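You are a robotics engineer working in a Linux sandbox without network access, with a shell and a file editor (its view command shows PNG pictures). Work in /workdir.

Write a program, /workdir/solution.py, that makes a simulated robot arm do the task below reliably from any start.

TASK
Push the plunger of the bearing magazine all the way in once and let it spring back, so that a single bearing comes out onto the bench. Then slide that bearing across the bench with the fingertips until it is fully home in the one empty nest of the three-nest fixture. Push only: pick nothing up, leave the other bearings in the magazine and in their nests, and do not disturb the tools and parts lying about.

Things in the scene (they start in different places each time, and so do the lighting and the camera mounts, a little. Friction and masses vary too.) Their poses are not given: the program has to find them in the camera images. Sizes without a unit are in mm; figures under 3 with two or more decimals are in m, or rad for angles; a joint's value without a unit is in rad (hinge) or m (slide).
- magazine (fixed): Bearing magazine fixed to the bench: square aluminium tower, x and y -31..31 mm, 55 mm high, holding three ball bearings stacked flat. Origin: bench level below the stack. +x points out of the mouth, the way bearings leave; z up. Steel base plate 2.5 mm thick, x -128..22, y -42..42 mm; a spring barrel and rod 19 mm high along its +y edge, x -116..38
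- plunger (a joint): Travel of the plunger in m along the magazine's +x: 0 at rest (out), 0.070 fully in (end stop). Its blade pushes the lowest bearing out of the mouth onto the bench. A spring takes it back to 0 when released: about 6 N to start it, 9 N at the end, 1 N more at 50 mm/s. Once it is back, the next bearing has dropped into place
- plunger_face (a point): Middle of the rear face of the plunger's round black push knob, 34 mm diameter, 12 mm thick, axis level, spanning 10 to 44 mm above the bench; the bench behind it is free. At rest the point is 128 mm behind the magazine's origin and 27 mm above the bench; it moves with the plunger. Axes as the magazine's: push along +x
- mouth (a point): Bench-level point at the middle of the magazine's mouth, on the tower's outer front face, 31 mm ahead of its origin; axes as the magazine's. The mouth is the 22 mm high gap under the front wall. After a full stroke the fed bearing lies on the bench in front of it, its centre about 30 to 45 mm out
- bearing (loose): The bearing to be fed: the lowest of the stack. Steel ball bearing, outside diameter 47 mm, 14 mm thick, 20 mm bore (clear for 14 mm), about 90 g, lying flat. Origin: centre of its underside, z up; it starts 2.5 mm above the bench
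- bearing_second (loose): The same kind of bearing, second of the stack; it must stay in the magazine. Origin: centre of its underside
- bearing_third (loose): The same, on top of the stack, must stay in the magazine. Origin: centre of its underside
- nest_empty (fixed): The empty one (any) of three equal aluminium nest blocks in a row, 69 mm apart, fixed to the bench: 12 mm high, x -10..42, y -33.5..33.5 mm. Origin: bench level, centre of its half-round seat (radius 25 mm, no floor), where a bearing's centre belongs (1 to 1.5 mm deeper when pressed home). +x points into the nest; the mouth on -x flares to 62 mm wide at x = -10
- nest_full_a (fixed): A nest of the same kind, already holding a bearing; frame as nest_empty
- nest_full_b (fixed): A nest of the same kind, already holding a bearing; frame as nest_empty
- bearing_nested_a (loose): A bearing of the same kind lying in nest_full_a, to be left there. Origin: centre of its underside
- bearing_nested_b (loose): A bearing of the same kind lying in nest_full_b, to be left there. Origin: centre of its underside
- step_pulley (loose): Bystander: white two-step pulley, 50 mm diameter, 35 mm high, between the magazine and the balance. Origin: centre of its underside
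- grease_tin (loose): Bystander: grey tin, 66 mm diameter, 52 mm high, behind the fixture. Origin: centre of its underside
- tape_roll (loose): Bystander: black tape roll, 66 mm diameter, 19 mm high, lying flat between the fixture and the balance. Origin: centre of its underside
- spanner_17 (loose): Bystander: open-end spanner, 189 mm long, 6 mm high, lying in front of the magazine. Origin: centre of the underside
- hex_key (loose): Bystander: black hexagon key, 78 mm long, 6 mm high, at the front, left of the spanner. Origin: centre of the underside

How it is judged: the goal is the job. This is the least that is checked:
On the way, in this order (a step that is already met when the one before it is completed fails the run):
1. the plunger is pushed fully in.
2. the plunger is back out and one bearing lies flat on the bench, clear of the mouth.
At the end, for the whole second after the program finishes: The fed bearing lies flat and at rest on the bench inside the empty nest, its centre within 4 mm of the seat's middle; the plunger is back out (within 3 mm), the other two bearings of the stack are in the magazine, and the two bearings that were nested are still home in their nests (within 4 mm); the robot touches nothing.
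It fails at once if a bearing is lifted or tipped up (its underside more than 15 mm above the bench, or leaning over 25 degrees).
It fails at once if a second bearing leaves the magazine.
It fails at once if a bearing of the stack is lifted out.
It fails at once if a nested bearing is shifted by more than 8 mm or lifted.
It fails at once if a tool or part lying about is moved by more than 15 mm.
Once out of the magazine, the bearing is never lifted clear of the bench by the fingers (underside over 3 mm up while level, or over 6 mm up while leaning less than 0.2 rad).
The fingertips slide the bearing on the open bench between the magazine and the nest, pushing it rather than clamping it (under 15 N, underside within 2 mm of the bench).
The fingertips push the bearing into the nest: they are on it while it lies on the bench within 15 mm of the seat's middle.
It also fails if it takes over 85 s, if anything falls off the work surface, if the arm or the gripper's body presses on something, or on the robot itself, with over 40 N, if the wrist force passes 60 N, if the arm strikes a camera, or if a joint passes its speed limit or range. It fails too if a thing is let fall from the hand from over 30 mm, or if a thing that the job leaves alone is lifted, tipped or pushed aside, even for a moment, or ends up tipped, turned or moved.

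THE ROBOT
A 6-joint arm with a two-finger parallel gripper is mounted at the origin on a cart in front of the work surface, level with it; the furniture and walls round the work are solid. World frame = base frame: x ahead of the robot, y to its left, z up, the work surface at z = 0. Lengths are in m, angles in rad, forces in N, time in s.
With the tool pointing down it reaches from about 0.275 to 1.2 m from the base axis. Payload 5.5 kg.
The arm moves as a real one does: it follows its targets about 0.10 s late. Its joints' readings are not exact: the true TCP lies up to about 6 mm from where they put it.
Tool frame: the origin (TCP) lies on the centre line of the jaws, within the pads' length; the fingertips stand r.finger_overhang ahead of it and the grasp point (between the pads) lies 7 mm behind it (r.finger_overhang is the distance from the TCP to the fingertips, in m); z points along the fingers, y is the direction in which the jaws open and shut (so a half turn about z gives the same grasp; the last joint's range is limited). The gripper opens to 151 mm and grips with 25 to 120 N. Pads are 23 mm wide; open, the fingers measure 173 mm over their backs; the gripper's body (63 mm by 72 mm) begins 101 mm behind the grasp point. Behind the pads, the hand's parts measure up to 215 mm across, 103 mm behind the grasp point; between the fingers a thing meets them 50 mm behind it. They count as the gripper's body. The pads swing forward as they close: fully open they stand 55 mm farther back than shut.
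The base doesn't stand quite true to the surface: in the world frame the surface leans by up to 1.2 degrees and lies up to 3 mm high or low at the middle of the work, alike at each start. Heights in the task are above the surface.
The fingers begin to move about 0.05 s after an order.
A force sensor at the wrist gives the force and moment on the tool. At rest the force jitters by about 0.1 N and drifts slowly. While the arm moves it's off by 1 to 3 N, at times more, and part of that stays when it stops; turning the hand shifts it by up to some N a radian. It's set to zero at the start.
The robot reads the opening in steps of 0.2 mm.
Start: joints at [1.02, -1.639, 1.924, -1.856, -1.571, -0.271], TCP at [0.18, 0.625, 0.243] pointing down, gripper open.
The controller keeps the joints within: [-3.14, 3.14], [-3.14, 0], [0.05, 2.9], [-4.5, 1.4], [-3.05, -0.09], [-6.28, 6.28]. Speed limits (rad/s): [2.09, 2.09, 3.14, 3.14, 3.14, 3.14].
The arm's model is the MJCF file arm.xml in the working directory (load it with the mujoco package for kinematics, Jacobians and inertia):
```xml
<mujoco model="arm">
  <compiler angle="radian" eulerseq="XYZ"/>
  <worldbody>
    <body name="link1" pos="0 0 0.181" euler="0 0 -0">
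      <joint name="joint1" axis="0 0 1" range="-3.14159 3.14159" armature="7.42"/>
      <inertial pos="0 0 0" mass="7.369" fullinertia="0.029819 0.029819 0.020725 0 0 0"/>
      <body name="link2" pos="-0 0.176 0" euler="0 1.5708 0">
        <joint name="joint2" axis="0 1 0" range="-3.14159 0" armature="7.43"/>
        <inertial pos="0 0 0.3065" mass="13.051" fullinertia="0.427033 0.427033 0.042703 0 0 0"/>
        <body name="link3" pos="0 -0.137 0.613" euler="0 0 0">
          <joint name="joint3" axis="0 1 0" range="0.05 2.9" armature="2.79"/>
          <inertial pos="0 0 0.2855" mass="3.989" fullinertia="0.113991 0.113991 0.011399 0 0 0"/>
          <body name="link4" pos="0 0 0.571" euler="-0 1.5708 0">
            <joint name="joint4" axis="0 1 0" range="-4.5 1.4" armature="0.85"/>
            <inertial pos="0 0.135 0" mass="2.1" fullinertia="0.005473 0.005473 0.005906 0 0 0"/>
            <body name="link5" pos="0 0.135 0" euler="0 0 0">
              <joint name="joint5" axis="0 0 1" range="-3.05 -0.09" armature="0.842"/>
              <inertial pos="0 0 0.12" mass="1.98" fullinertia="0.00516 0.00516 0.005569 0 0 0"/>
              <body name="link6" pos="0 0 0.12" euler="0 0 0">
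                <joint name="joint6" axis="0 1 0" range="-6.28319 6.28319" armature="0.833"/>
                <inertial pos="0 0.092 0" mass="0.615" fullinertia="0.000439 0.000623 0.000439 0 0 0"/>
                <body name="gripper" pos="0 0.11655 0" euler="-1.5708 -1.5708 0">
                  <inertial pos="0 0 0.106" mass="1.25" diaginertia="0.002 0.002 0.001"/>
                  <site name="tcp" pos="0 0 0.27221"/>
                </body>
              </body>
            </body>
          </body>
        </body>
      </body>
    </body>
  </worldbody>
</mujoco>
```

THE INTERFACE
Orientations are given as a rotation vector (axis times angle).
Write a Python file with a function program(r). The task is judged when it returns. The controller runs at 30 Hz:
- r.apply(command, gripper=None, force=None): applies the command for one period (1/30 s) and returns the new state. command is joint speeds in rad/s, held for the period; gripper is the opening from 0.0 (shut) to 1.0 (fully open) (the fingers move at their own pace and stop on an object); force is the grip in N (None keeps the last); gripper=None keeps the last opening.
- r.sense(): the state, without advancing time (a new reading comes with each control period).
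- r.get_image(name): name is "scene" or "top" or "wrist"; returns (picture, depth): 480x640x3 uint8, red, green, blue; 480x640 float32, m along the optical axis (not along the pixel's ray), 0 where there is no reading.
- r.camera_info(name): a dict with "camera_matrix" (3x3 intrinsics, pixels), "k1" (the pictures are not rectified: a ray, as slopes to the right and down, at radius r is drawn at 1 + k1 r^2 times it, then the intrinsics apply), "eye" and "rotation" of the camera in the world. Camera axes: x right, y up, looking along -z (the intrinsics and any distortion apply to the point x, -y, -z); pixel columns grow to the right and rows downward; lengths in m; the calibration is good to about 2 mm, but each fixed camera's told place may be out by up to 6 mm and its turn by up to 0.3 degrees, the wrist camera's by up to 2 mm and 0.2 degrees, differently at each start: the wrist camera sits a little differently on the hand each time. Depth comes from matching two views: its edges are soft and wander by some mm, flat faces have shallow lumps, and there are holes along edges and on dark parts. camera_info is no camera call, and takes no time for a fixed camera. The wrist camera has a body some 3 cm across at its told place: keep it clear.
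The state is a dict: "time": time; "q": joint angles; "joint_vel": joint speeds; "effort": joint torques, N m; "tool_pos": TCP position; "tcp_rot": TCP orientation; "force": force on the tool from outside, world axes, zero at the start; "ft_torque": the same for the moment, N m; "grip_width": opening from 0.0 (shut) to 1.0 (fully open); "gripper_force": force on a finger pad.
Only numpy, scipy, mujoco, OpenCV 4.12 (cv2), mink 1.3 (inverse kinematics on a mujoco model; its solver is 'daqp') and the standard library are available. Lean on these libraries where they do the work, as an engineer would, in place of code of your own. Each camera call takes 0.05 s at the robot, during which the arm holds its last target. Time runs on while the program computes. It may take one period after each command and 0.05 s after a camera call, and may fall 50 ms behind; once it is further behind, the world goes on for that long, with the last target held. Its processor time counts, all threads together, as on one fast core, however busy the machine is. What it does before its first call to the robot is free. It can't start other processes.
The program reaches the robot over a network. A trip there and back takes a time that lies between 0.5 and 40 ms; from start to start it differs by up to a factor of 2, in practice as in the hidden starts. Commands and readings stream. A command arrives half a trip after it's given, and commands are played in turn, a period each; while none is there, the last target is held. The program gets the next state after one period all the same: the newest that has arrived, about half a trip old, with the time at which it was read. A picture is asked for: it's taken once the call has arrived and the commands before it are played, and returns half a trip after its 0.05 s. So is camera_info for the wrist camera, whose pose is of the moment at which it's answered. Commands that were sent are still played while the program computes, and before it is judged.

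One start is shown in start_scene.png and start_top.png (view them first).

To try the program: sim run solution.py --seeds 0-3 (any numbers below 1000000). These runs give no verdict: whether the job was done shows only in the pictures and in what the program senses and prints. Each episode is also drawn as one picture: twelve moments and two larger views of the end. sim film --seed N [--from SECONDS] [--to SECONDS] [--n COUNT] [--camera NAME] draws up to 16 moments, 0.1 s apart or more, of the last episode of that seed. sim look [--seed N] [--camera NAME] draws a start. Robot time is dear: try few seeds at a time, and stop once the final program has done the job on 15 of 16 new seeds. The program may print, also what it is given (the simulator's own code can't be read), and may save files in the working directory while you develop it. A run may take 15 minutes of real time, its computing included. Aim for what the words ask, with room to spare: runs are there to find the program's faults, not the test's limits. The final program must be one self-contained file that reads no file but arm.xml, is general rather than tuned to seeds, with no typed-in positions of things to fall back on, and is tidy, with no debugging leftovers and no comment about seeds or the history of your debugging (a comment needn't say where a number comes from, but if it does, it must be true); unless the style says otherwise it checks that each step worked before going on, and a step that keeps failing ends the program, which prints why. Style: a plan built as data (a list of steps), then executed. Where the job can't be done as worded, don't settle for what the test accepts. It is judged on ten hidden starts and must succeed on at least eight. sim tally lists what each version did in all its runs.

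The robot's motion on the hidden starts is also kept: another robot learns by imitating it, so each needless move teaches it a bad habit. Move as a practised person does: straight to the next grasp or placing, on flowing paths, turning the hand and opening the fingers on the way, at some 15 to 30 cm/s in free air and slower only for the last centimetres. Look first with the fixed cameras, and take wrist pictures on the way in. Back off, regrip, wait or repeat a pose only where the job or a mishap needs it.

```bash
cd /workdir; ls -la; cat arm.xml; sim --help; nproc
```

View /workdir/start_scene.png

View /workdir/start_top.png

```text
total 832
drwxr-xr-x  3 agent agent   4096 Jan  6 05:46 .
drwxr-xr-x 23 root  root    4096 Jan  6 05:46 ..
-rw-r--r--  1 agent agent   1917 Jan  1  1970 arm.xml
drwxr-xr-x  2 agent agent   4096 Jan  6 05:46 pics
-rw-r--r--  1 agent agent 452958 Jan  1  1970 start_scene.png
-rw-r--r--  1 agent agent 377627 Jan  1  1970 start_top.png
<mujoco model="arm">
  <compiler angle="radian" eulerseq="XYZ"/>
  <worldbody>
    <body name="link1" pos="0 0 0.181" euler="0 0 -0">
      <joint name="joint1" axis="0 0 1" range="-3.14159 3.14159" armature="7.42"/>
      <inertial pos="0 0 0" mass="7.369" fullinertia="0.029819 0.029819 0.020725 0 0 0"/>
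      <body name="link2" pos="-0 0.176 0" euler="0 1.5708 0">
        <joint name="joint2" axis="0 1 0" range="-3.14159 0" armature="7.43"/>
        <inertial pos="0 0 0.3065" mass="13.051" fullinertia="0.427033 0.427033 0.042703 0 0 0"/>
        <body name="link3" pos="0 -0.137 0.613" euler="0 0 0">
          <joint name="joint3" axis="0 1 0" range="0.05 2.9" armature="2.79"/>
          <inertial pos="0 0 0.2855" mass="3.989" fullinertia="0.113991 0.113991 0.011399 0 0 0"/>
          <body name="link4" pos="0 0 0.571" euler="-0 1.5708 0">
            <joint name="joint4" axis="0 1 0" range="-4.5 1.4" armature="0.85"/>
            <inertial pos="0 0.135 0" mass="2.1" fullinertia="0.005473 0.005473 0.005906 0 0 0"/>
            <body name="link5" pos="0 0.135 0" euler="0 0 0">
              <joint name="joint5" axis="0 0 1" range="-3.05 -0.09" armature="0.842"/>
              <inertial pos="0 0 0.12" mass="1.98" fullinertia="0.00516 0.00516 0.005569 0 0 0"/>
              <body name="link6" pos="0 0 0.12" euler="0 0 0">
                <joint name="joint6" axis="0 1 0" range="-6.28319 6.28319" armature="0.833"/>
                <inertial pos="0 0.092 0" mass="0.615" fullinertia="0.000439 0.000623 0.000439 0 0 0"/>
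                <body name="gripper" pos="0 0.11655 0" euler="-1.5708 -1.5708 0">
                  <inertial pos="0 0 0.106" mass="1.25" diaginertia="0.002 0.002 0.001"/>
                  <site name="tcp" pos="0 0 0.27221"/>
                </body>
              </body>
            </body>
          </body>
        </body>
      </body>
    </body>
  </worldbody>
</mujoco>usage: sim [-h] {run,look,film,tally} ...

positional arguments:
  {run,look,film,tally}

options:
  -h, --help            show this help message and exit
4
```

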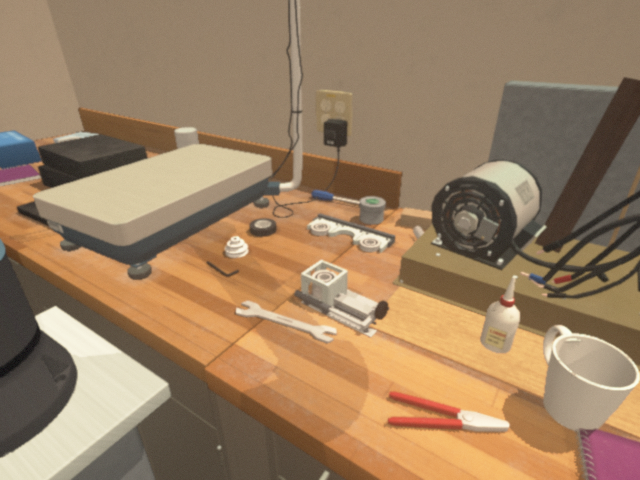

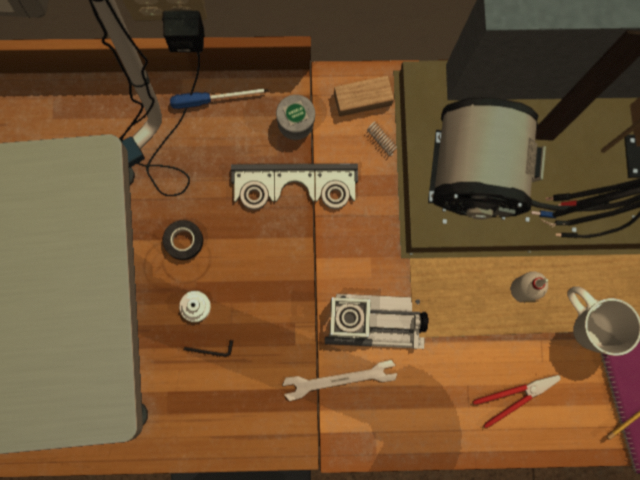

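```bash
cd /workdir; for c in run look film tally; do sim $c --help; done; for s in 1 2 3 4 5 6; do sim look --seed $s --camera top; done; ls pics; python -c "import matplotlib; print(matplotlib.__version__)"
```

```text
usage: sim run [-h] [--seeds SEEDS] [--film] program

positional arguments:
  program

options:
  -h, --help     show this help message and exit
  --seeds SEEDS
  --film
usage: sim look [-h] [--seed SEED] [--camera CAMERA]

options:
  -h, --help       show this help message and exit
  --seed SEED
  --camera CAMERA
usage: sim film [-h] [--seed SEED] [--from START] [--to STOP] [--n N]
                [--camera CAMERA]

options:
  -h, --help       show this help message and exit
  --seed SEED
  --from START
  --to STOP
  --n N
  --camera CAMERA
usage: sim tally [-h] [program]

positional arguments:
  program

options:
  -h, --help  show this help message and exit
picture: /workdir/pics/look_1.png
picture: /workdir/pics/look_2.png
picture: /workdir/pics/look_3.png
picture: /workdir/pics/look_4.png
picture: /workdir/pics/look_5.png
picture: /workdir/pics/look_6.png
look_1.png
look_2.png
look_3.png
look_4.png
look_5.png
look_6.png
Traceback (most recent call last):
  File "<string>", line 1, in <module>
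    import matplotlib; print(matplotlib.__version__)
    ^^^^^^^^^^^^^^^^^
ModuleNotFoundError: No module named 'matplotlib'
```

```bash
cd /workdir; mkdir -p dev data; cat > dev/grab.py <<'E'
import numpy as np, pickle, time
def program(r):
    d={}
    for n in ("top","scene","wrist"):
        d[n]=(r.get_image(n),r.camera_info(n))
        print(n,d[n][1])
    d['s']=r.sense(); print(d['s'], r.finger_overhang, [a for a in dir(r) if a[0]!='_'])
    pickle.dump(d,open('data/g_%d.pkl'%(time.time()*1000),'wb'))
E
sim run dev/grab.py --seeds 0-1; ls data; python -c "
import cv2,numpy as np
im=[cv2.imread('pics/look_%d.png'%i) for i in range(1,7)]
print(im[0].shape)
cv2.imwrite('pics/m.png',np.vstack([np.hstack(im[:3]),np.hstack(im[3:])]))"
```

View /workdir/pics/m.png

```text
seed 0: ran (1.45 s)
  peaks (forces smoothed over 0.04 s; joint_speed as a share of its limit): {'wrist_N': 0.04, 'joint_speed': 0.0}
  printed:
    top {'camera_matrix': array([[813.76975191,   0.        , 309.48609763],
           [  0.        , 813.76975191, 239.01508987],
           [  0.        ,   0.        ,   1.        ]]), 'k1': 0.006873240744254174, 'eye': array([ 0.36350424, -0.11785617,  1.34683765]), 'rotation': array([ 0.11443071, -0.13711885, -1.56334571])}
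    scene {'camera_matrix': array([[391.84535937,   0.        , 323.92165745],
           [  0.        , 391.84535937, 241.23794442],
           [  0.        ,   0.        ,   1.        ]]), 'k1': 0.021199561800468322, 'eye': array([-0.06432001, -0.56947396,  0.44346035]), 'rotation': array([ 0.98892166, -0.52198188, -0.90657814])}
    wrist {'camera_matrix': array([[437.43884663,   0.        , 329.39959072],
           [  0.        , 437.43884663, 239.63109343],
           [  0.        ,   0.        ,   1.        ]]), 'k1': -0.07862394833673451, 'eye': array([0.22107932, 0.71068126, 0.45567896]), 'rotation': array([-0.34880821,  0.049332  , -0.27743224])}
    {'time': 0.15, 'q': array([ 1.01999975, -1.63869941,  1.92420139, -1.85629909, -1.57079866,
           -0.27099985]), 'joint_vel': array([ 0.00128075,  0.00028374,  0.00225195, -0.00188321, -0.0020427 ,
            0.00127607]), 'effort': array([ 1.17191303e-01, -3.99349543e+01, -4.73233571e+01, -4.56050798e+00,
            4.59527202e-02, -1.15235635e-02]), 'tool_pos': array([0.17951501, 0.62473516, 0.24300946]), 'tcp_rot': array([2.50950015e+00, 1.88997394e+00, 2.47666644e-06]), 'force': array([ 0.00024245,  0.07708541, -0.06054848]), 'ft_torque': array([ 0.01002018, -0.01019904, -0.00379979]), 'gripper_force': 0.0, 'grip_width': 0.9994694960212201} 0.011 ['IKError', 'apply', 'camera_info', 'finger_overhang', 'get_image', 'sense']
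seed 1: ran (1.45 s)
  peaks (forces smoothed over 0.04 s; joint_speed as a share of its limit): {'wrist_N': 0.04, 'joint_speed': 0.0}
  printed:
    top {'camera_matrix': array([[813.76975191,   0.        , 309.48609763],
           [  0.        , 813.76975191, 239.01508987],
           [  0.        ,   0.        ,   1.        ]]), 'k1': 0.006873240744254174, 'eye': array([ 0.36329801, -0.12860212,  1.34248737]), 'rotation': array([ 0.09289502, -0.12101988, -1.58615164])}
    scene {'camera_matrix': array([[391.84535937,   0.        , 323.92165745],
           [  0.        , 391.84535937, 241.23794442],
           [  0.        ,   0.        ,   1.        ]]), 'k1': 0.021199561800468322, 'eye': array([-0.04815918, -0.55105671,  0.44596309]), 'rotation': array([ 0.98177189, -0.5391747 , -0.88425395])}
    wrist {'camera_matrix': array([[437.43884663,   0.        , 329.39959072],
           [  0.        , 437.43884663, 239.63109343],
           [  0.        ,   0.        ,   1.        ]]), 'k1': -0.07862394833673451, 'eye': array([0.22108029, 0.71068099, 0.45568014]), 'rotation': array([-0.34880821,  0.049332  , -0.27743224])}
    {'time': 0.15, 'q': array([ 1.01999897, -1.63869892,  1.92419828, -1.85629816, -1.57079991,
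           -0.2709989 ]), 'joint_vel': array([ 3.65007955e-05,  1.75964079e-03, -1.66330417e-03, -1.69113457e-03,
           -1.41604822e-03,  3.31202707e-04]), 'effort': array([ 1.00351616e-01, -3.99445813e+01, -4.73247667e+01, -4.54565322e+00,
            4.93891010e-02,  1.26739637e-03]), 'tool_pos': array([0.17951663, 0.62473594, 0.24301113]), 'tcp_rot': array([2.50950135e+00, 1.88997145e+00, 5.68387537e-06]), 'force': array([ 0.04169745,  0.02809529, -0.01041429]), 'ft_torque': array([0.00378384, 0.00123632, 0.00309799]), 'gripper_force': 0.0, 'grip_width': 0.9994694960212201} 0.011 ['IKError', 'apply', 'camera_info', 'finger_overhang', 'get_image', 'sense']
2 run
g_1799214419764.pkl
g_1799214422204.pkl
(480, 640, 3)
```

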